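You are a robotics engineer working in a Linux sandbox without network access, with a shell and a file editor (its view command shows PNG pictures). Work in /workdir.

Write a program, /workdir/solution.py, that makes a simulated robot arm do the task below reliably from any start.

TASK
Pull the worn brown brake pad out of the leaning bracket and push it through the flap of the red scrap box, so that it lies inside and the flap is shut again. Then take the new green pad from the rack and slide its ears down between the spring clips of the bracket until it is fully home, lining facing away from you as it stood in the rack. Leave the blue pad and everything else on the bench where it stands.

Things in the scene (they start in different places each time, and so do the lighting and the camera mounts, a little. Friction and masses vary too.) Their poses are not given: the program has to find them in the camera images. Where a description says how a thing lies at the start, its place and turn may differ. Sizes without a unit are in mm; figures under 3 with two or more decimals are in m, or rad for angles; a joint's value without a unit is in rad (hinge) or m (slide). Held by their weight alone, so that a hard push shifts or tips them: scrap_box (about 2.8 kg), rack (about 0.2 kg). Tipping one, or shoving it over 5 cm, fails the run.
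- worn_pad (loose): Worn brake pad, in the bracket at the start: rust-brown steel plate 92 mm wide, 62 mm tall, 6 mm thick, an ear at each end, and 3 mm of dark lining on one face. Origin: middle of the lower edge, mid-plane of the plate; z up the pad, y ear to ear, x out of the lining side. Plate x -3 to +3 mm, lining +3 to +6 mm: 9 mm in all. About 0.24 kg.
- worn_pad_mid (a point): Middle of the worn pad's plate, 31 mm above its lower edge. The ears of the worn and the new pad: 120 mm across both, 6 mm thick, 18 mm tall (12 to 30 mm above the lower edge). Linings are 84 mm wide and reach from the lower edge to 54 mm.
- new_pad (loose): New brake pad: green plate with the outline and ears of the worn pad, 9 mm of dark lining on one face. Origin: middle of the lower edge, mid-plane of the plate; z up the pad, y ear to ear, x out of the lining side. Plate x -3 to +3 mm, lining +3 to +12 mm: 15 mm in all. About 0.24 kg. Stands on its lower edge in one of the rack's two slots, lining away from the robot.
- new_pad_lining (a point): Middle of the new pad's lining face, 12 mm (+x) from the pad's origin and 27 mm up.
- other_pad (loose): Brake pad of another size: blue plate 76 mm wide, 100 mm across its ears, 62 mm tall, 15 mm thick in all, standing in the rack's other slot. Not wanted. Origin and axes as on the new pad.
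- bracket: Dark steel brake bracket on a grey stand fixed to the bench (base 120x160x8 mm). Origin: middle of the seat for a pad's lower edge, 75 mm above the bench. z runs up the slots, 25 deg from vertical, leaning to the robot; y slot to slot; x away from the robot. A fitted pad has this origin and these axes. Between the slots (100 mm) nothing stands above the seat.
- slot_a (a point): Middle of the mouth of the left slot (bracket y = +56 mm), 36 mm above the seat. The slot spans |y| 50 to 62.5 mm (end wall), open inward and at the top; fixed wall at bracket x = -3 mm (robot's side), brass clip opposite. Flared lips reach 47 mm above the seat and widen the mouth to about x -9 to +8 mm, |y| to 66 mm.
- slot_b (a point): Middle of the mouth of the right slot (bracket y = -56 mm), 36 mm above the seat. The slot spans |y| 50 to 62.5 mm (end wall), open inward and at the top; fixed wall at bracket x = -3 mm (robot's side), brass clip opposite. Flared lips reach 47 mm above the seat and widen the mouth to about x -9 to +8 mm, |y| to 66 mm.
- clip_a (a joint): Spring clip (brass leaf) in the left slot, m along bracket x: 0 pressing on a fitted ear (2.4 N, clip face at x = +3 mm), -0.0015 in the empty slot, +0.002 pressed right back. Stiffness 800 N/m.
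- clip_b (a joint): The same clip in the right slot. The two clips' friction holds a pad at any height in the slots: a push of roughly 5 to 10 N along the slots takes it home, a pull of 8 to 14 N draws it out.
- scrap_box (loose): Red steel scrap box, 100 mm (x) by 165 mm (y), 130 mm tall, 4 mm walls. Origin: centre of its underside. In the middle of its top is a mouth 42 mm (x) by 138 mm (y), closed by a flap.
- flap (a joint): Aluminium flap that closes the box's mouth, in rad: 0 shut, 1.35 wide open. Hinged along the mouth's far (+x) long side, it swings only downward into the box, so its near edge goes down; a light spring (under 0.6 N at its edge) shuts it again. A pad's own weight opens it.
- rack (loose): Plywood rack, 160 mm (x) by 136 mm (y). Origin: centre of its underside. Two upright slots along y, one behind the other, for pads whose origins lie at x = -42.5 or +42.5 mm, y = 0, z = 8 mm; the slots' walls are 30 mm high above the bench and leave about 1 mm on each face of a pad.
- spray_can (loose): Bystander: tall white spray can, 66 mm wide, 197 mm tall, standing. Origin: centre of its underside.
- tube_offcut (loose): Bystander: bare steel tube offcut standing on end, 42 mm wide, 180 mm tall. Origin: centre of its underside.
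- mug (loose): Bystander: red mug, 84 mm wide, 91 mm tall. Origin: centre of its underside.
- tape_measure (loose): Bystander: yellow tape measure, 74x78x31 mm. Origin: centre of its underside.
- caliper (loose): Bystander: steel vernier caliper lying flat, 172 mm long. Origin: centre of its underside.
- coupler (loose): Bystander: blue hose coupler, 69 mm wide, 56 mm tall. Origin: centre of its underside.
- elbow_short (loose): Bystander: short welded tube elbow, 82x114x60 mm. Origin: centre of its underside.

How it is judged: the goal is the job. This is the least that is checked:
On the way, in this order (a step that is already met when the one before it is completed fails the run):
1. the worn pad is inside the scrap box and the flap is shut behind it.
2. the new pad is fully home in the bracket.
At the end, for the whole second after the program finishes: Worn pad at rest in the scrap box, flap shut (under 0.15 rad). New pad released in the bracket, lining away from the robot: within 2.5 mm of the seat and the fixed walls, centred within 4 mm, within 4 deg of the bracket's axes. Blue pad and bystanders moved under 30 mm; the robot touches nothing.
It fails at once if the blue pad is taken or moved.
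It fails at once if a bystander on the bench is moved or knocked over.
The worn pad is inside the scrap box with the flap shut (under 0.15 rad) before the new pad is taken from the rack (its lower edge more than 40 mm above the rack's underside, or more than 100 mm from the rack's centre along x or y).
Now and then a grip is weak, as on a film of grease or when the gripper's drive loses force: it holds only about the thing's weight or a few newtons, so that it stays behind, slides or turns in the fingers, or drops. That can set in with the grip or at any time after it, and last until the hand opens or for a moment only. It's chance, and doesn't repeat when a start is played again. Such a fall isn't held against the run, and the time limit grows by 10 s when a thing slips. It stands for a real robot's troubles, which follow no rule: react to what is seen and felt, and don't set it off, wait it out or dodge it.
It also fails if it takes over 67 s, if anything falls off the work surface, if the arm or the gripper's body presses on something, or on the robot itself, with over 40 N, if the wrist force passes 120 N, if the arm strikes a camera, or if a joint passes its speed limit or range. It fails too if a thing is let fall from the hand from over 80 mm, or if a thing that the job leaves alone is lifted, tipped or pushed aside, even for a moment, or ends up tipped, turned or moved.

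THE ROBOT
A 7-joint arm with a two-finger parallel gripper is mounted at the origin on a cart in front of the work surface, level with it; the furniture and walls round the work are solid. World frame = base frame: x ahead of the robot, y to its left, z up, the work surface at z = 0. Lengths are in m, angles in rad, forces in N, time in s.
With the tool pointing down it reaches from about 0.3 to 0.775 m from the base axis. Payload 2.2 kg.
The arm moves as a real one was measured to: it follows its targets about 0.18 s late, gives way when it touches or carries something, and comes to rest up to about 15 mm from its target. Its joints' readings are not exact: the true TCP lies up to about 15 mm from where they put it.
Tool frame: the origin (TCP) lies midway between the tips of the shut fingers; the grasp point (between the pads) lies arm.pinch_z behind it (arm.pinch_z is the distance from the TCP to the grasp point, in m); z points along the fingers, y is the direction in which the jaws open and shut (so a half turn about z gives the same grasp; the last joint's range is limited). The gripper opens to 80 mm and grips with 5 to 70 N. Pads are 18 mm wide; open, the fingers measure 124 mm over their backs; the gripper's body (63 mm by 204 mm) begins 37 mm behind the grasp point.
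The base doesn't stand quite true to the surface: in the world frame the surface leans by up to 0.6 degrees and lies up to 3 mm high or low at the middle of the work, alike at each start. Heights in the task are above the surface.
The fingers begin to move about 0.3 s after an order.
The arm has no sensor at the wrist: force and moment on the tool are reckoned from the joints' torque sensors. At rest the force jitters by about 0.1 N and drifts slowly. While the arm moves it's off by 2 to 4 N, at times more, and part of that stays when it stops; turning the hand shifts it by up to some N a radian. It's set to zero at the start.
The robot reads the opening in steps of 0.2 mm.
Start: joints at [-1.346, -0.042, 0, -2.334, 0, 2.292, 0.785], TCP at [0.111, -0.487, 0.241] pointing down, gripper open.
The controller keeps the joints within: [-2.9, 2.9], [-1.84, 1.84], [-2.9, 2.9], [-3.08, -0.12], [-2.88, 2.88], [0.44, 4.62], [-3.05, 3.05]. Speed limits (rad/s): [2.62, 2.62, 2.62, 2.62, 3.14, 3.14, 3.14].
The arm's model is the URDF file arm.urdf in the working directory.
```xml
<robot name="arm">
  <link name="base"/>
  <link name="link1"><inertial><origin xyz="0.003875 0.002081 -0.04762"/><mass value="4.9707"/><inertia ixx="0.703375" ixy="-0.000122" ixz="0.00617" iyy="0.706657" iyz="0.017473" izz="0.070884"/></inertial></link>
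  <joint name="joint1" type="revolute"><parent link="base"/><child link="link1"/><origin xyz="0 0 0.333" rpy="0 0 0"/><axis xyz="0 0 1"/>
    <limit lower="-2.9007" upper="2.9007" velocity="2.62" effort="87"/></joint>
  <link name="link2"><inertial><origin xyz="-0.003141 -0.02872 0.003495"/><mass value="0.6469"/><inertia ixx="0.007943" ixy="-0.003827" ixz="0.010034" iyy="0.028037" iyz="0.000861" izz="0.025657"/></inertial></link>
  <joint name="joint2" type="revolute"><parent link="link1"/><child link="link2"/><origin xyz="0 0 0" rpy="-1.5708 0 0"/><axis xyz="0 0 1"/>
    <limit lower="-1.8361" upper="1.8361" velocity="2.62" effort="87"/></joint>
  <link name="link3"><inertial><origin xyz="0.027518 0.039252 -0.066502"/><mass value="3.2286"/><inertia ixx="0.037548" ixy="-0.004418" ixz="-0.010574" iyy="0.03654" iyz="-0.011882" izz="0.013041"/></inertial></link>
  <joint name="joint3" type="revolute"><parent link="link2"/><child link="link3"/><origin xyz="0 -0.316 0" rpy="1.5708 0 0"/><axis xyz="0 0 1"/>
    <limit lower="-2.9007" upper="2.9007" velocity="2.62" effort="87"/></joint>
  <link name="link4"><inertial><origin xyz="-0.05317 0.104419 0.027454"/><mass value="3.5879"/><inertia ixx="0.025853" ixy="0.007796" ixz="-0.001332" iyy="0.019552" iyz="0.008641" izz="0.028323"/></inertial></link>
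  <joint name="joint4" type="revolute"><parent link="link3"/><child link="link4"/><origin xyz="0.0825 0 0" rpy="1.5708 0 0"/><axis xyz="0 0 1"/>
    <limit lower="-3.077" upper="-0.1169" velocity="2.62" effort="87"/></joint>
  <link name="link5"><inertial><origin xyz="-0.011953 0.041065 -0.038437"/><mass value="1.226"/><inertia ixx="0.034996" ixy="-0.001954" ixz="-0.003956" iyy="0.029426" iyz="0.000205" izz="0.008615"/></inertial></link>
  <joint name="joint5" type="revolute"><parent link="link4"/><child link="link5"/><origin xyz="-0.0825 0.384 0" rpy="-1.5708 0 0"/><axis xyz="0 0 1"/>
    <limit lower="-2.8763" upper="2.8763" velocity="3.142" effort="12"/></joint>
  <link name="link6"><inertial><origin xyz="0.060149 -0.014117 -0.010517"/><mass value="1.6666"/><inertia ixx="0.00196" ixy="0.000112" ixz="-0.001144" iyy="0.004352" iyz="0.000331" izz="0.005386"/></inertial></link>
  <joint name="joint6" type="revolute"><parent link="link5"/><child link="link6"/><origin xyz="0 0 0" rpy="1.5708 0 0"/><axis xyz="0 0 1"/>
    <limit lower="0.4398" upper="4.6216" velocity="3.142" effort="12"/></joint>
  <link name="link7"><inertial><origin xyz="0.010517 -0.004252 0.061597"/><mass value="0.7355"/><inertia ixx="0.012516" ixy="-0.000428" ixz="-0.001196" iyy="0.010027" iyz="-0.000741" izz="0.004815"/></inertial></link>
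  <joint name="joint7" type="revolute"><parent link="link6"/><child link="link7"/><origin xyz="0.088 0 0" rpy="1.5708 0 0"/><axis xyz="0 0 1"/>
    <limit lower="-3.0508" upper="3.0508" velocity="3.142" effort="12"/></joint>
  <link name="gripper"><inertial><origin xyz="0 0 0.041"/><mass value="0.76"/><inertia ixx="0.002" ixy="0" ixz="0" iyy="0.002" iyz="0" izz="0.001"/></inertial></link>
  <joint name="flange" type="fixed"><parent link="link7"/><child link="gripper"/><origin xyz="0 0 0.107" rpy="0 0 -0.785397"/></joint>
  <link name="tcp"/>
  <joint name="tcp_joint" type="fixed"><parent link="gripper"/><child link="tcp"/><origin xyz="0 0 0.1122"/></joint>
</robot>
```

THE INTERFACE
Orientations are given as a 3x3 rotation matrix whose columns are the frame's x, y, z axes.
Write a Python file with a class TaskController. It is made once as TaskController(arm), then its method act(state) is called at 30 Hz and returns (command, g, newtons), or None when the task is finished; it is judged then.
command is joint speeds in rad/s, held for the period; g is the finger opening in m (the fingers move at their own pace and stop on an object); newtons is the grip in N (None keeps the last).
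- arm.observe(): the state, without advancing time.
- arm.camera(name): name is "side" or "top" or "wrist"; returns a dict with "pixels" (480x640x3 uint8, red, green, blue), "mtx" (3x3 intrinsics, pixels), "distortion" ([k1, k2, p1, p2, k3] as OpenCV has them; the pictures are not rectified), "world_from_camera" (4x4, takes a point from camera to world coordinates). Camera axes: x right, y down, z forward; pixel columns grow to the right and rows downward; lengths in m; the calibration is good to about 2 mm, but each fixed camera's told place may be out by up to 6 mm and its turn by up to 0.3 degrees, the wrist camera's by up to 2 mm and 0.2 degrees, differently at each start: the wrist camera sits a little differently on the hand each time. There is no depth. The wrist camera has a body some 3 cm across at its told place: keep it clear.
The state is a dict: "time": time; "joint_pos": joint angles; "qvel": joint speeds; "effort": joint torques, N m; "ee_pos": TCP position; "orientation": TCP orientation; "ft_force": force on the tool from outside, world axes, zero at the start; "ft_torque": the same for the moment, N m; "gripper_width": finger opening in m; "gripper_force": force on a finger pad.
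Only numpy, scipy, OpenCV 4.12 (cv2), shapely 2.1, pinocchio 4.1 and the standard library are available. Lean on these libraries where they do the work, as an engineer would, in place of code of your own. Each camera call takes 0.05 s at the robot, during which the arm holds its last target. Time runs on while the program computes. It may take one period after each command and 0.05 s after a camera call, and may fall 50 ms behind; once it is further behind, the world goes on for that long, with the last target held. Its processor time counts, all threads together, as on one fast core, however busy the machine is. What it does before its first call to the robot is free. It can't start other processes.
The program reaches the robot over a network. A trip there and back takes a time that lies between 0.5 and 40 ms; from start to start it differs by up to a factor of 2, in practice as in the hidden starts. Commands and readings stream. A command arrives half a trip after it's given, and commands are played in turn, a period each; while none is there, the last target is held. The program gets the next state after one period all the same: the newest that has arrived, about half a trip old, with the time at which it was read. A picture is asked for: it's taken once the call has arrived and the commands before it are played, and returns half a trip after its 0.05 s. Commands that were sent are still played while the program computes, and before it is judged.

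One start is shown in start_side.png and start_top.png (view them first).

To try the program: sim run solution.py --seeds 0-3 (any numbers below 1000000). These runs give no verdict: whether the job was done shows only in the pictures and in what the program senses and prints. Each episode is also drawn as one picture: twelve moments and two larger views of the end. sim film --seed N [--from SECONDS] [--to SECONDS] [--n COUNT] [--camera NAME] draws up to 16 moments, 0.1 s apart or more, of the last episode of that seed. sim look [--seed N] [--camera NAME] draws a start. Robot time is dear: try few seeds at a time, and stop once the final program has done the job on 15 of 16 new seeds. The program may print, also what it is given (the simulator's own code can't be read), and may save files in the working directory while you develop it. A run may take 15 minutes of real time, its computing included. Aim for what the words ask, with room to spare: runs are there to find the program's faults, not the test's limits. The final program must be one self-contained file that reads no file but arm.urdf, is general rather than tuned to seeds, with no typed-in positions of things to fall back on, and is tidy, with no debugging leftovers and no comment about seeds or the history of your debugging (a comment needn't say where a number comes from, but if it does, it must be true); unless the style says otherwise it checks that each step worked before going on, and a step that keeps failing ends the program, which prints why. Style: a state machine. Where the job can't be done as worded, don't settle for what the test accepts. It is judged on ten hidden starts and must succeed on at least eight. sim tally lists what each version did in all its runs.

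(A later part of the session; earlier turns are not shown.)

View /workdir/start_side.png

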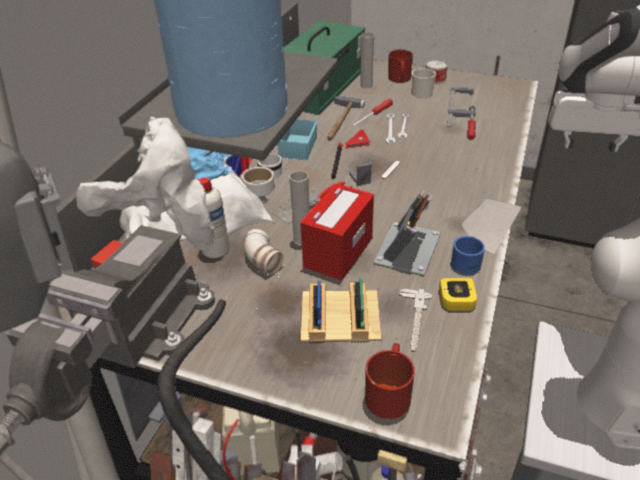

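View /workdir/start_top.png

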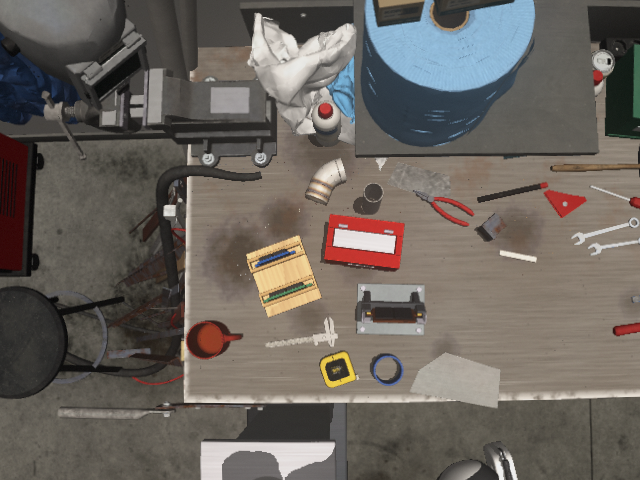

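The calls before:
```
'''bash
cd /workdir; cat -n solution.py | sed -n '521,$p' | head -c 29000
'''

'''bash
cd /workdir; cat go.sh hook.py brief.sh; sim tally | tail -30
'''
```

```text
   521	def surface_points(part, spacing=.01):
   522	    C, half = part
   523	    P = np.stack(np.meshgrid(*(np.linspace(-h, h, int(2 * h / spacing) + 2) for h in half)), -1).reshape(-1, 3)
   524	    return apply(C, P[np.isclose(abs(P), half).any(1)])
   525	
   526	
   527	def hand_spheres():
   528	    """The hand as spheres (x, y, z, radius) in the tool frame: its tapering body, the camera, the wrist."""
   529	    body = surface_points(block(-31.5, 31.5, -102, 102, -112, -46), .012)
   530	    body[:, 0] *= 1 - .2 * ramp(abs(body[:, 1]), .03, .102)
   531	    return np.vstack([np.insert(body, 3, 0, axis=1), [(.071, .024, -.092, .022), (.05, .024, -.11, .025)],
   532	                      [(0, 0, -z, .055) for z in (.14, .18, .22, .26)]])
   533	
   534	
   535	HAND = hand_spheres()
   536	
   537	
   538	def clearance(hand, cylinders, blocks):
   539	    """Least distance from the hand at the given pose to the obstacles; negative inside one."""
   540	    P = apply(hand, HAND[:, :3])
   541	    excesses = [np.c_[norm(P[:, :2] - centre, axis=1) - radius, P[:, 2] - height] for centre, radius, height in cylinders]
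   542	    excesses += [abs(apply(inv(C), P)) - half for C, half in blocks]
   543	    return min(((norm(e.clip(0), axis=1) + e.max(1).clip(max=0) - HAND[:, 3]).min() for e in excesses), default=1.)
   544	
   545	
   546	class Grasp(namedtuple("Grasp", "side roll along height")):
   547	    """A pinch on a pad's two faces, from above.
   548	
   549	    side: +1 or -1, the end of the pad (sign of y) that the camera is on. roll: how far the hand leans
   550	    towards -y. along, height: y and z of the TCP on the pad.
   551	    """
   552	
   553	    def on(self, pad):
   554	        """The tool's pose in the pad's frame."""
   555	        upright = np.array([[0, self.side, 0], [self.side, 0, 0], [0, 0, -1.]])
   556	        return pose(rot("x", self.roll) @ upright, (pad.middle, self.along, self.height))
   557	
   558	
   559	def easy_roll(bracket):
   560	    """The roll that is easiest on the wrist at the bracket.
   561	
   562	    There the hand points almost along the forearm, and a slight sideways lean takes large turns of the
   563	    joints. A small roll removes that lean; a large lean does no harm and is left alone.
   564	    """
   565	    x, y, _ = apply(bracket, (0, 0, .07))
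   566	    _, ny, nz = np.array([-y, x, 0]) @ bracket[:3, :3]
   567	    roll = np.arctan(nz / ny)
   568	    return roll if abs(roll) < np.radians(13) else 0.
   569	
   570	
   571	def grasp_options(easy, sides, heights):
   572	    """(cost in mm of clearance, grasp), the plainest first. The others lean and shift to get round an obstacle."""
   573	    leans = [(easy, along) for along in (0, 12, -12, 24, -24)]
   574	    leans += [(sign * np.radians(degrees), -sign * along) for sign in (1, -1) for degrees, along in
   575	              ((0, 0), (0, 12), (12, 12), (20, 16), (20, 28), (28, 18), (28, 30), (36, 20), (36, 30))]
   576	    return sorted((8.6 * abs(roll - easy) + .1 * abs(along) + 300 * abs(height - heights[0]) + 4 * (side != sides[0]),
   577	                   Grasp(side, roll, along * 1e-3, height))
   578	                  for side in sides for roll, along in leans for height in heights)
   579	
   580	
   581	def posting_pose(box, tilt, G, height):
   582	    """The hand's pose with the worn pad (tool at G on it) in line with the mouth, the TCP at a height over it.
   583	
   584	    The pad may be tilted within its own plane. The open flap takes up a little of the mouth's far side.
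   585	    """
   586	    G = pose(rot("x", tilt)) @ G
   587	    between_ears = -.021 * np.sin(tilt)
   588	    return box @ shift(-.001 - WORN.middle, -between_ears, BOX_HEIGHT + height - G[2, 3]) @ G
   589	
   590	
   591	# ---------------------------------------------------------------- the job
   592	
   593	class TaskController:
   594	    def __init__(self, arm):
   595	        self.arm, self.kin = arm, Kinematics()
   596	        self.state = self.servo = self.rest = self.camera_mount = None
   597	        self.opening, self.squeeze = JAWS_OPEN, GRIP_FORCE
   598	        self.box = self.bracket = self.worn_at = self.new_at = None      # poses, refined as the job goes on
   599	        self.cylinders = self.solids = None                              # obstacles
   600	        self.worn_grasp = self.new_grasp = self.tilt = None
   601	        self.seat_from_afar = None      # the worn pad's pose as the far look saw it
   602	        self.last_offset = np.inf       # how high the new pad stood at the last check, mm
   603	        self.held = None                # the pad in the fingers,
   604	        self.in_hand = None             # its pose in the tool frame,
   605	        self.last_held = None           # and its pose in the world when last felt there
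   606	        self.machine = self.run()
   607	
   608	    def act(self, state):
   609	        self.state = state
   610	        command = next(self.machine, None)
   611	        return None if command is None else (command, self.opening, self.squeeze)
   612	
   613	    def run(self):
   614	        self.rest = np.array(self.state["joint_pos"])
   615	        self.servo = Servo(self.kin, self.rest)
   616	        tries, step = Counter(), self.survey
   617	        try:
   618	            while step:
   619	                tries[step.__name__] += 1
   620	                if tries[step.__name__] > MAX_TRIES:
   621	                    raise Failure(f"{step.__name__} was tried {MAX_TRIES} times without getting further")
   622	                self.say(step.__name__)
   623	                step = yield from step()
   624	            self.say("done: the worn pad is in the box and the new pad is home")
   625	        except Failure as failure:
   626	            self.say(f"stopped: {failure}")
   627	
   628	    def say(self, text):
   629	        print(f"[{self.state['time']:5.1f} s] {text}")
   630	
   631	    # ---- motion
   632	
   633	    @property
   634	    def hand(self):
   635	        return pose(self.state["orientation"], self.state["ee_pos"])
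   636	
   637	    @property
   638	    def goal(self):
   639	        return self.kin.fk(self.servo.q)
   640	
   641	    def tick(self, q=None, force=np.zeros(3), stiff=True, learn=True):
   642	        load = 0
   643	        if self.holding():
   644	            load, self.last_held = PAD_WEIGHT * UP, self.hand @ self.in_hand
   645	        return self.servo.step(self.servo.q if q is None else q, np.array(self.state["joint_pos"]),
   646	                               force + load, stiff, learn and stiff)
   647	
   648	    def wait(self, seconds, **mode):
   649	        for _ in range(round(seconds / DT)):
   650	            yield self.tick(**mode)
   651	
   652	    def settle(self, tolerance=.001, patience=.7):
   653	        yield from self.wait(.2)
   654	        for _ in range(round(patience / DT)):
   655	            error = self.kin.error(self.goal, np.array(self.state["joint_pos"]))
   656	            if norm(error[:3]) < tolerance and norm(error[3:]) < 6 * tolerance and norm(self.state["qvel"]) < .05:
   657	                return
   658	            yield self.tick()
   659	
   660	    def move(self, *poses):
   661	        """Go through the poses in straight lines, rounding the corners."""
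   662	        start = last = self.goal
   663	        legs, begin, end = [], 0., 0.
   664	        for T in poses:
   665	            offset, turn = T[:3, 3] - last[:3, 3], pin.log3(T[:3, :3] @ last[:3, :3].T)
   666	            span = max(.35, 2.8 * norm(offset) ** .5, 1.3 * norm(turn) ** .5, 1.3 * norm(turn))
   667	            begin = end - .4 * min(span, end - begin)
   668	            end = begin + span
   669	            legs.append((begin, span, offset, turn))
   670	            last = T
   671	        t = 0.
   672	        while t < end:
   673	            t += DT / max(1, 1.5 * abs(self.servo.speed / Servo.MAX_SPEED).max())
   674	            R, p = start[:3, :3], start[:3, 3]
   675	            for begin, span, offset, turn in legs:
   676	                u = ease((t - begin) / span)
   677	                R, p = pin.exp3(u * turn) @ R, p + u * offset
   678	            yield self.tick(self.kin.ik(pose(R, p), self.servo.q, self.rest))
   679	
   680	    def travel(self, T, site):
   681	        """Go to T over the top of everything on the bench, taking the posture that suits the hand pose site."""
   682	        def raised(F):
   683	            return shift(z=max(TRAVEL_HEIGHT - F[2, 3], 0)) @ F
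   684	
   685	        if self.goal[2, 3] < TRAVEL_HEIGHT - .005:
   686	            yield from self.move(raised(self.goal))
   687	        self.rest = self.kin.posture(site)
   688	        if self.rest is None:
   689	            raise Failure("a pose is out of the arm's reach")
   690	        start, end = self.servo.q, self.kin.ik(raised(T), self.rest, self.rest, 60)
   691	        halfway = (start + end) / 2
   692	        lift = self.kin.ik(raised(self.kin.fk(halfway)), halfway, halfway, 10) - halfway      # against sagging on the way
   693	        way = norm(raised(T)[:3, 3] - self.goal[:3, 3])
   694	        span = max(.6, 2.2 * way ** .5, (abs(end - start) * 1.9 / (.8 * Servo.MAX_SPEED)).max())
   695	        for t in np.arange(DT, span + DT, DT):
   696	            u = ease(t / span)
   697	            yield self.tick(start + u * (end - start) + 4 * u * (1 - u) * lift)
   698	        if T[2, 3] < TRAVEL_HEIGHT - .002:
   699	            yield from self.move(T)
   700	
   701	    def stroke(self, axis, length, speed, max_force):
   702	        """Slide along an axis, pushing with up to max_force where it is resisted. Returns the way made."""
   703	        start, planned, v, force, stalled = self.goal, 0., 0., 0., 0.
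   704	        recent = deque([0.] * 4, maxlen=4)
   705	        made = deque(maxlen=6)
   706	        for _ in range(round((length / speed + 3) / DT)):
   707	            made.append((self.state["ee_pos"] - start[:3, 3]) @ axis)
   708	            behind = recent[0] - made[-1]
   709	            force = np.clip(force + 5000 * DT * (behind - .001), 0, max_force)
   710	            wanted = min(speed * ramp(behind, .006, .002), np.sqrt(.5 * (length - planned)))
   711	            v += np.clip(wanted - v, -.6 * DT, .4 * DT)
   712	            planned = min(planned + v * DT, length)
   713	            recent.append(planned)
   714	            blocked = force == max_force and behind > .002 and made[-1] - made[0] < .0005
   715	            stalled = stalled + DT if blocked else 0
   716	            if stalled > .2 or (recent[0] > length - 1e-4 and behind < .0015):
   717	                break
   718	            q = self.kin.ik(pose(p=planned * axis) @ start, self.servo.q, self.rest)
   719	            yield self.tick(q, force * axis, learn=False)
   720	        else:
   721	            stalled = 1.
   722	        if stalled:
   723	            self.servo.rebase(np.array(self.state["joint_pos"]))
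   724	        return made[-1]
   725	
   726	    # ---- fingers
   727	
   728	    def holding(self):
   729	        return self.held is not None and self.state["gripper_width"] > .003
   730	
   731	    def grip_failing(self, fixtures):
   732	        """Whether the pad is seen to slip, or the fingers are felt to have lost their force."""
   733	        slid = self.check_grip(fixtures)
   734	        return slid is None or slid > SLIP_MM or self.state["gripper_force"] < .8 * self.squeeze
   735	
   736	    def close_on(self, pad, where, fixtures):
   737	        """Shut the fingers on a pad that stands at the given pose. Returns whether they hold it."""
   738	        self.opening, self.squeeze = 0., GRIP_FORCE
   739	        yield from self.wait(.4, stiff=False)
   740	        widths = deque(maxlen=4)
   741	        for _ in range(round(1.2 / DT)):
   742	            widths.append(self.state["gripper_width"])
   743	            if len(widths) == 4 and np.ptp(widths) < .0003 and widths[-1] < pad.thickness + .003:
   744	                break
   745	            yield self.tick(stiff=False)
   746	        self.servo.rebase(np.array(self.state["joint_pos"]))
   747	        if abs(self.state["gripper_width"] - pad.thickness) > .002:
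   748	            self.say(f"the fingers stopped at {self.state['gripper_width'] * 1e3:.1f} mm, not on the {pad.name}")
   749	            return False
   750	        # The jaws have squared the pad up between them: only its place within its own plane is open.
   751	        G = inv(where) @ self.hand
   752	        side = np.sign(G[0, 1])
   753	        grasp = Grasp(side, np.arctan2(G[1, 2], -G[2, 2]), G[1, 3], G[2, 3])
   754	        guess = self.hand @ inv(grasp.on(pad))
   755	        seen, agreement = fit(pad, self.look(), guess, (1.2, 2.5, 1.5, 1.5, .25, .25), fixtures, search=15)
   756	        self.held, self.in_hand = pad, inv(self.hand) @ (seen if agreement > .6 else guess)
   757	        return True
   758	
   759	    def let_go(self, opening=JAWS_OPEN):
   760	        self.opening, self.held = opening, None
   761	        yield from self.wait(.35, stiff=False)
   762	        for _ in range(round(.6 / DT)):
   763	            if self.state["gripper_width"] > opening - .001:
   764	                break
   765	            yield self.tick(stiff=False)
   766	
   767	    def check_grip(self, fixtures=()):
   768	        """Update the held pad's pose in the fingers. Returns how far it slid (mm), or None if it is gone."""
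   769	        if not self.holding():
   770	            return None
   771	        pad, view = self.held, self.look()
   772	        before = view.T @ inv(self.camera_mount) @ self.in_hand
   773	        seen, agreement = fit(pad, view, before, (.3, 2, 2, 2, .6, .1), fixtures)
   774	        if agreement < .8:
   775	            guesses = (before @ pad.centre @ pose(rot("x", turn), (0, 0, slide)) @ inv(pad.centre)
   776	                       for slide, turn in ((-.008, 0), (-.018, 0), (.012, 0), (0, .25), (0, -.25)))
   777	            fits = [fit(pad, view, guess, (1.5, 6, 8, 10, 3, .3), fixtures) for guess in guesses]
   778	            seen, agreement = max(fits + [(seen, agreement + .1)], key=lambda f: f[1])
   779	        ears = [(0, -.06, .012), (0, .06, .012)]
   780	        slid = norm(apply(seen, ears) - apply(before, ears), axis=1).max() * 1e3
   781	        if slid > SLIP_MM:
   782	            self.say(f"the {pad.name} has slid {slid:.0f} mm in the fingers")
   783	        if slid > SLIP_MM or agreement > .85:
   784	            self.in_hand = self.in_hand @ inv(before) @ seen
   785	        return slid
   786	
   787	    # ---- looking and planning
   788	
   789	    def look(self, screens=()):
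   790	        return View(self.arm.camera("wrist"), placed(self.hand, fingers(self.state["gripper_width"])) + list(screens))
   791	
   792	    def sight(self, pad, where, grasp, fixtures, aside, doubt):
   793	        """Locate a standing pad from some way off, and a little to one side of its plate."""
   794	        R = grasp.on(pad)[:3, :3]
   795	        camera = pose(R) @ self.camera_mount
   796	        T = where @ pose(R, (aside, 0, .05) - .2 * camera[:3, 2] - camera[:3, 3])
   797	        while clearance(T, self.cylinders, self.solids) < CLEARANCE + .015:
   798	            T = shift(z=.01) @ T
   799	        if norm(T[:3, 3] - self.goal[:3, 3]) < .16 and norm(gap(self.goal, T)[1]) < 5:
   800	            yield from self.move(self.level_with(self.goal, T, where), T)
   801	        else:
   802	            yield from self.travel(T, where @ shift(z=.025) @ grasp.on(pad))
   803	        yield from self.settle(.003)
   804	        seen, agreement = fit(pad, self.look(), where, doubt, fixtures, search=66)
   805	        return seen if agreement > .6 else None
   806	
   807	    @staticmethod
   808	    def level_with(T, other, frame):
   809	        """T raised along the frame's z axis, if need be, to the height of the other pose."""
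   810	        return pose(p=frame[:3, 2] * max((other[:3, 3] - T[:3, 3]) @ frame[:3, 2], 0)) @ T
   811	
   812	    def hover(self, pad, where, grasp, fixtures):
   813	        """Bring the open fingers just over a pad and locate it from there, where the joints' errors cancel."""
   814	        T = where @ shift(z=HOVER - grasp.height) @ grasp.on(pad)
   815	        yield from self.move(self.level_with(T, self.goal, where), T)
   816	        yield from self.settle(.002)
   817	        seen, agreement = fit(pad, self.look(), where, (3, 4, 3, 1, 1, 1.2), fixtures, search=30)
   818	        return seen if agreement > .6 else None
   819	
   820	    def choose_tilt(self, G):
   821	        """The most upright way to post the worn pad that keeps the hand clear. Returns (room, tilt)."""
   822	        options = []
   823	        for tilt in np.radians([0, 10, -10, 20, -20]):
   824	            if (rot("x", tilt) @ G[:3, 3])[2] < .044:        # the pad would hang too high over the box's floor
   825	                continue
   826	            room = clearance(posting_pose(self.box, tilt, G, -POST_DEPTH), self.cylinders, self.solids)
   827	            if room >= CLEARANCE:
   828	                return room, tilt
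   829	            options.append((room, tilt))
   830	        return max(options, key=lambda option: option[0] - .008 * abs(option[1]))
   831	
   832	    def choose_grasp(self, pad, roll, sides, heights, places):
   833	        """The plainest grasp that keeps the hand clear and within reach wherever the pad has to go."""
   834	        best, best_score = None, -np.inf
   835	        for cost, grasp in grasp_options(roll, sides, heights):
   836	            if CLEARANCE * 1e3 - cost <= best_score:
   837	                break
   838	            G = grasp.on(pad)
   839	            if clearance(G, [], PLATE) < .005:
   840	                continue
   841	            room = min(clearance(T @ G, self.cylinders, self.solids) for T in places)
   842	            if pad is WORN:
   843	                room = min(room, self.choose_tilt(G)[0])
   844	            score = min(room, CLEARANCE) * 1e3 - cost
   845	            if score > best_score and room > .002 and all(self.kin.posture(T @ G) is not None for T in places):
   846	                score -= 10 * self.kin.is_awkward([self.bracket @ shift(z=z) @ G for z in (0, .025, .07, .12)])
   847	                if score > best_score:
   848	                    best, best_score = grasp, score
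   849	        if best is None:
   850	            raise Failure(f"there is no room for the hand at the {pad.name}")
   851	        return best
   852	
   853	    def take(self, pad, where, grasp, fixtures):
   854	        """From hovering, bring the fingers down over a pad and shut them. Returns whether they hold it."""
   855	        way = PAD_HEIGHT + .01 - grasp.height
   856	        yield from self.move(where @ shift(z=way) @ grasp.on(pad))
   857	        made = yield from self.stroke(-where[:3, 2], way, .07, 2)
   858	        if made > way - .004:
   859	            yield from self.settle(.0015)
   860	            if (yield from self.close_on(pad, where, fixtures)):
   861	                return True
   862	        yield from self.back_off(where)
   863	        return False
   864	
   865	    def back_off(self, where):
   866	        """Open the fingers and draw them off a pad along its z axis."""
   867	        yield from self.let_go()
   868	        yield from self.move(pose(p=.045 * where[:3, 2]) @ self.goal)
   869	
   870	    # ---- states
   871	
   872	    def survey(self):
   873	        top = View(self.arm.camera("top"))
   874	        self.camera_mount = inv(self.hand) @ self.look().T
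   875	        self.box, self.bracket, self.new_at = find_box(top), find_bracket(top), find_new_pad(top)
   876	        self.cylinders = find_bystanders(top)
   877	        self.solids = placed(self.box, BOX.painted) + placed(self.bracket, [block(-14, 20, -72, 72, -70, 47)])
   878	        in_slots = [self.bracket, self.bracket @ shift(z=.045)]
   879	        self.new_grasp = self.choose_grasp(NEW, easy_roll(self.bracket), (1, -1), (.033, .039, .045), [self.new_at] + in_slots)
   880	        side, roll = self.new_grasp.side, np.clip(self.new_grasp.roll, -.5, .5)
   881	        self.worn_grasp = self.choose_grasp(WORN, roll, (side, -side), (.047,), in_slots)
   882	        self.tilt = self.choose_tilt(self.worn_grasp.on(WORN))[1]
   883	        yield self.tick()
   884	        return self.learn_seat
   885	
   886	    def learn_seat(self):
   887	        """Note where the worn pad sits, with the hand posed as it will be to fit the new one."""
   888	        seen = yield from self.sight(WORN, self.bracket, self.new_grasp, SLOTS, .07, (10, 10, 8, 1, 1, 4))
   889	        if seen is not None:
   890	            self.seat_from_afar = seen
   891	            seen = yield from self.hover(WORN, seen, self.new_grasp, SLOTS)
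   892	        if seen is None:
   893	            return self.learn_seat
   894	        self.bracket = self.worn_at = seen
   895	        same_turn = (self.worn_grasp.side, self.worn_grasp.roll) == (self.new_grasp.side, self.new_grasp.roll)
   896	        return self.pull_worn if same_turn else self.sight_worn
   897	
   898	    def pull_worn(self):
   899	        if not (yield from self.take(WORN, self.worn_at, self.worn_grasp, SLOTS)):
   900	            return self.sight_worn
   901	        axis = self.bracket[:3, 2]
   902	        yield from self.stroke(axis, .007, .04, 22)
   903	        if self.grip_failing(SLOTS):
   904	            yield from self.back_off(self.bracket)
   905	            return self.sight_worn
   906	        yield from self.stroke(axis, .041, .06, 22)
   907	        if self.check_grip() is None:
   908	            yield from self.back_off(self.bracket)
   909	            return self.sight_worn
   910	        return self.carry_worn
   911	
   912	    def sight_worn(self):
   913	        """Find the worn pad afresh; a failed pull may have left it higher in the slots."""
   914	        seen = yield from self.sight(WORN, self.worn_at, self.worn_grasp, SLOTS, .07, (5, 5, 15, 5, 3, 1.5))
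   915	        if seen is not None:
   916	            seen = yield from self.hover(WORN, seen, self.worn_grasp, SLOTS)
   917	        if seen is None:
   918	            raise Failure("the worn pad is no longer in the bracket")
   919	        self.worn_at = seen
   920	        return self.pull_worn
   921	
   922	    def posting(self, height, sideways=0.):
   923	        return posting_pose(self.box @ shift(x=sideways), self.tilt, inv(self.in_hand), height)
   924	
   925	    def sight_box(self, doubt, search):
   926	        """Refine the box's pose, looking past the held pad. Returns whether the box was recognised."""
   927	        pad = placed(self.hand @ self.in_hand, [block(-4, 7, -62, 62, -2, 63)])
   928	        seen, agreement = fit(BOX, self.look(pad), self.box, doubt, search=search)
   929	        if agreement > .55:
   930	            self.box = seen
   931	        return agreement > .55
   932	
   933	    def carry_worn(self):
   934	        yield from self.travel(self.posting(.09), self.posting(.04))
   935	        yield from self.settle(.003)
   936	        if self.check_grip() is None:
   937	            return self.find_fallen
   938	        return self.post_worn if self.sight_box((10, 10, 8, 1, 1, 4), 66) else self.carry_worn
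   939	
   940	    def post_worn(self):
   941	        """Push the worn pad through the flap until the fingertips are just in the mouth."""
   942	        start, pause = inv(self.in_hand)[2, 3] + .012 + .046 * abs(np.sin(self.tilt)), .012
   943	        yield from self.move(self.posting(start))
   944	        yield from self.settle(.002)
   945	        made = yield from self.stroke(-UP, start - pause, .07, 1)
   946	        if made > start - pause - .004:
   947	            yield from self.settle(.002, .3)
   948	            self.sight_box((2, 2, 1.5, .5, .5, .5), 0)
   949	            for sideways in (0, .002, -.002):         # the fingertips only just fit the mouth
   950	                yield from self.move(self.posting(pause, sideways))
   951	                yield from self.settle(.0007, .3)
   952	                yield from self.stroke(-UP, pause + POST_DEPTH, .04, 1)
   953	                if not self.holding():
   954	                    return self.leave_box
   955	                fall = (inv(self.box) @ self.hand @ self.in_hand)[2, 3] - BOX_FLOOR
   956	                if fall < .077:
   957	                    self.say(f"letting go {fall * 1e3:.0f} mm above the box's floor")
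   958	                    return self.leave_box
   959	        self.say("the worn pad is held up in the mouth")
   960	        yield from self.stroke(UP, max(self.posting(start)[2, 3] - self.hand[2, 3], .001), .06, 3)
   961	        return self.carry_worn
   962	
   963	    def leave_box(self):
   964	        """There is little room in the mouth: open only a crack, and shut the fingers again to draw them out."""
   965	        self.squeeze = 10
   966	        yield from self.let_go(WORN.thickness + .0025)
   967	        yield from self.wait(.2, stiff=False)
   968	        self.opening = .002
   969	        yield from self.wait(.5, stiff=False)
   970	        if self.state["gripper_width"] > .005:
   971	            self.say("the worn pad has not dropped")
   972	            return self.leave_box
   973	        if (yield from self.stroke(UP, .025, .07, 3)) < .02:
   974	            raise Failure("the fingers are caught in the box's mouth")
   975	        self.opening, self.squeeze = JAWS_OPEN, GRIP_FORCE
   976	        yield from self.move(self.posting(.1))
   977	        return self.check_box
   978	
   979	    def check_box(self):
   980	        yield from self.settle(.003)
   981	        if flap_is_shut(self.look(), self.box):
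   982	            return self.lift_new
   983	        yield from self.wait(.4)
   984	        return self.check_box
   985	
   986	    def lift_new(self):
   987	        seen = yield from self.sight(NEW, self.new_at, self.new_grasp, RACK_SLOT, -.06, (10, 10, 8, 1, 1.5, 4))
   988	        if seen is not None:
   989	            seen = yield from self.hover(NEW, seen, self.new_grasp, RACK_SLOT)
   990	        if seen is None:
   991	            return self.lift_new
   992	        self.new_at = seen
   993	        if not (yield from self.take(NEW, seen, self.new_grasp, RACK_SLOT)):
   994	            return self.lift_new
   995	        made = yield from self.stroke(UP, .012, .04, 4)
   996	        if self.grip_failing(RACK_SLOT):
   997	            yield from self.stroke(-UP, max(made, .001), .04, 1)
   998	            yield from self.back_off(seen)
   999	            return self.lift_new
  1000	        yield from self.stroke(UP, .025, .07, 4)
  1001	        return self.insert_new
  1002	
  1003	    def insert_new(self):
  1004	        """Line the ears up over the slots' lips and push the pad down until it stops."""
  1005	        def hand_at(height):
  1006	            return self.bracket @ shift(z=height) @ inv(self.in_hand)
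  1007	
  1008	        start, axis = .043, self.bracket[:3, 2]
  1009	        if norm(self.goal[:3, 3] - hand_at(start)[:3, 3]) > .05:
  1010	            yield from self.travel(hand_at(start + .015), hand_at(.025))
  1011	        for _ in range(3):
  1012	            yield from self.move(hand_at(start))
  1013	            yield from self.settle()
  1014	            slid = self.check_grip()
  1015	            if slid is None:
  1016	                return self.find_fallen
  1017	            if slid <= SLIP_MM:
  1018	                break
  1019	        yield from self.stroke(-axis, start + .03, .035, 14)
  1020	        if self.check_grip(SLOTS) is None:
  1021	            return self.find_fallen
  1022	        self.new_at = self.hand @ self.in_hand
  1023	        height = gap(self.bracket, self.new_at)[0][2] * 1e-3
  1024	        if height > .014:
  1025	            self.say(f"the new pad stopped {height * 1e3:.0f} mm above the seat")
  1026	            yield from self.stroke(axis, max(start - height, .003), .05, 22)
  1027	            return self.insert_new
  1028	        yield from self.bed_in()
  1029	        return self.check_seat
  1030	
  1031	    def bed_in(self):
  1032	        """Keep pushing while the grip eases, so that the pad can turn flat on its seat; then let go."""
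  1033	        push = -18 * self.bracket[:3, 2]
  1034	        self.squeeze = 18
  1035	        yield from self.wait(.9, force=push, stiff=False)
  1036	        self.servo.rebase(np.array(self.state["joint_pos"]))
  1037	        yield from self.wait(.2, stiff=False)
  1038	        self.squeeze = GRIP_FORCE
  1039	        yield from self.back_off(self.bracket)
  1040	
  1041	    def check_seat(self):
  1042	        """Compare the new pad's pose with where the worn one sat, seen from the same place."""
  1043	        guess = self.seat_from_afar @
```

```text
#!/bin/bash
cd /workdir; cat solution.py hook.py $2 > dev.py; sim run dev.py --seeds $1 > o.txt
python3 - <<'P'
import re,os
t=open('o.txt').read()
for blk in re.split(r'(?m)^(?=seed \d+: )',t):
    m=re.match(r'seed (\d+):.*?KEY (\d+)',blk,re.S)
    if m: os.rename(f'd/tmp_{m[2]}.pkl',f'd/run_{m[1]}.pkl')
P
cat o.txt

# ======== development wrapper
import pickle as _pk, zlib as _z
np.set_printoptions(precision=2,suppress=True,linewidth=160)
_L={'log':[],'fits':[],'shots':[]}
_fit=fit
def fit(shape,view,guess,doubt,fixtures=(),search=0):
    T,a=_fit(shape,view,guess,doubt,fixtures,search);views=[view]
    o,t=gap(guess@shape.centre,T@shape.centre)
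    print(f'      fit {_L["t"]:.1f} {shape.name} n={len(views)} a={a:.2f}',o.round(1),t.round(1))
    _L['fits'].append(dict(t=_L['t'],name=shape.name,views=[v.__dict__ for v in views],guess=guess,doubt=doubt,fixtures=fixtures,search=search,T=T,a=a))
    return T,a
_TC=TaskController
class _Arm:
    def __init__(s,a): s.a=a;s.pinch_z=a.pinch_z
    def camera(s,n):
        r=s.a.camera(n);_L['shots'].append((_L['t'],n,r));return r
class TaskController(_TC):
    def __init__(s,arm): _TC.__init__(s,_Arm(arm))
    def choose_grasp(s,*a):
        g=_TC.choose_grasp(s,*a);print('     ',g);return g
    def act(s,st):
        _L['t']=st['time']
        try: r=_TC.act(s,st)
        except Exception:
            import traceback;print(traceback.format_exc());r=None
        _L['log'].append(dict(st,qr=s.servo.q.copy(),qc=s.servo.target.copy(),goal=s.goal,g=s.opening,held=s.held is not None))
        if r is None or (st['time']>76 and not _L.get('saved')):
            _L['saved']=1
            _L['end']={k:v for k,v in s.__dict__.items() if isinstance(v,(np.ndarray,list))}
            k=_z.crc32(_L['shots'][0][2]['pixels'].tobytes());_pk.dump(_L,open(f'd/tmp_{k}.pkl','wb'));print('KEY',k)
        return r
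grep -v "fit .* a=\(0.9\|0.8\|1.0\)\|KEY\|printed\|survey\|learn_seat\|drawn" o.txt | sed 's/np.float64//g; s/peaks (forces.*limit)//' | cut -c1-150
version 1, p0.py: 2 runs, on seeds 0-1; peak wrist force 0 N, highest fall 0 mm, largest shift of a thing to be left alone 0 mm
version 2, p0.py: 72 runs, on seeds 0-71; peak wrist force 0 N, highest fall 0 mm, largest shift of a thing to be left alone 0 mm
version 3, p1.py: 2 runs, on seeds 0,20; peak wrist force 18 N, highest fall 0 mm, largest shift of a thing to be left alone 11 mm
version 4, dev.py: 2 runs, on seeds 0-1; peak wrist force 35 N, highest fall 44 mm, largest shift of a thing to be left alone 0 mm
version 5, dev.py: 2 runs, on seeds 0-1; peak wrist force 31 N, highest fall 45 mm, largest shift of a thing to be left alone 0 mm
version 6, dev.py: 8 runs, on seeds 2-9; peak wrist force 37 N, highest fall 55 mm, largest shift of a thing to be left alone 1 mm
version 7, dev.py: 8 runs, on seeds 20,22-24,31,54,62,71; peak wrist force 34 N, highest fall 53 mm, largest shift of a thing to be left alone 2 mm
version 8, dev.py: 14 runs, on seeds 10-19,23-24,45,54; peak wrist force 34 N, highest fall 58 mm, largest shift of a thing to be left alone 1 mm
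version 9, dev.py: 12 runs, on seeds 13,15,24-32,54; peak wrist force 34 N, highest fall 56 mm, largest shift of a thing to be left alone 1 mm
The program as it stands hasn't run.
```

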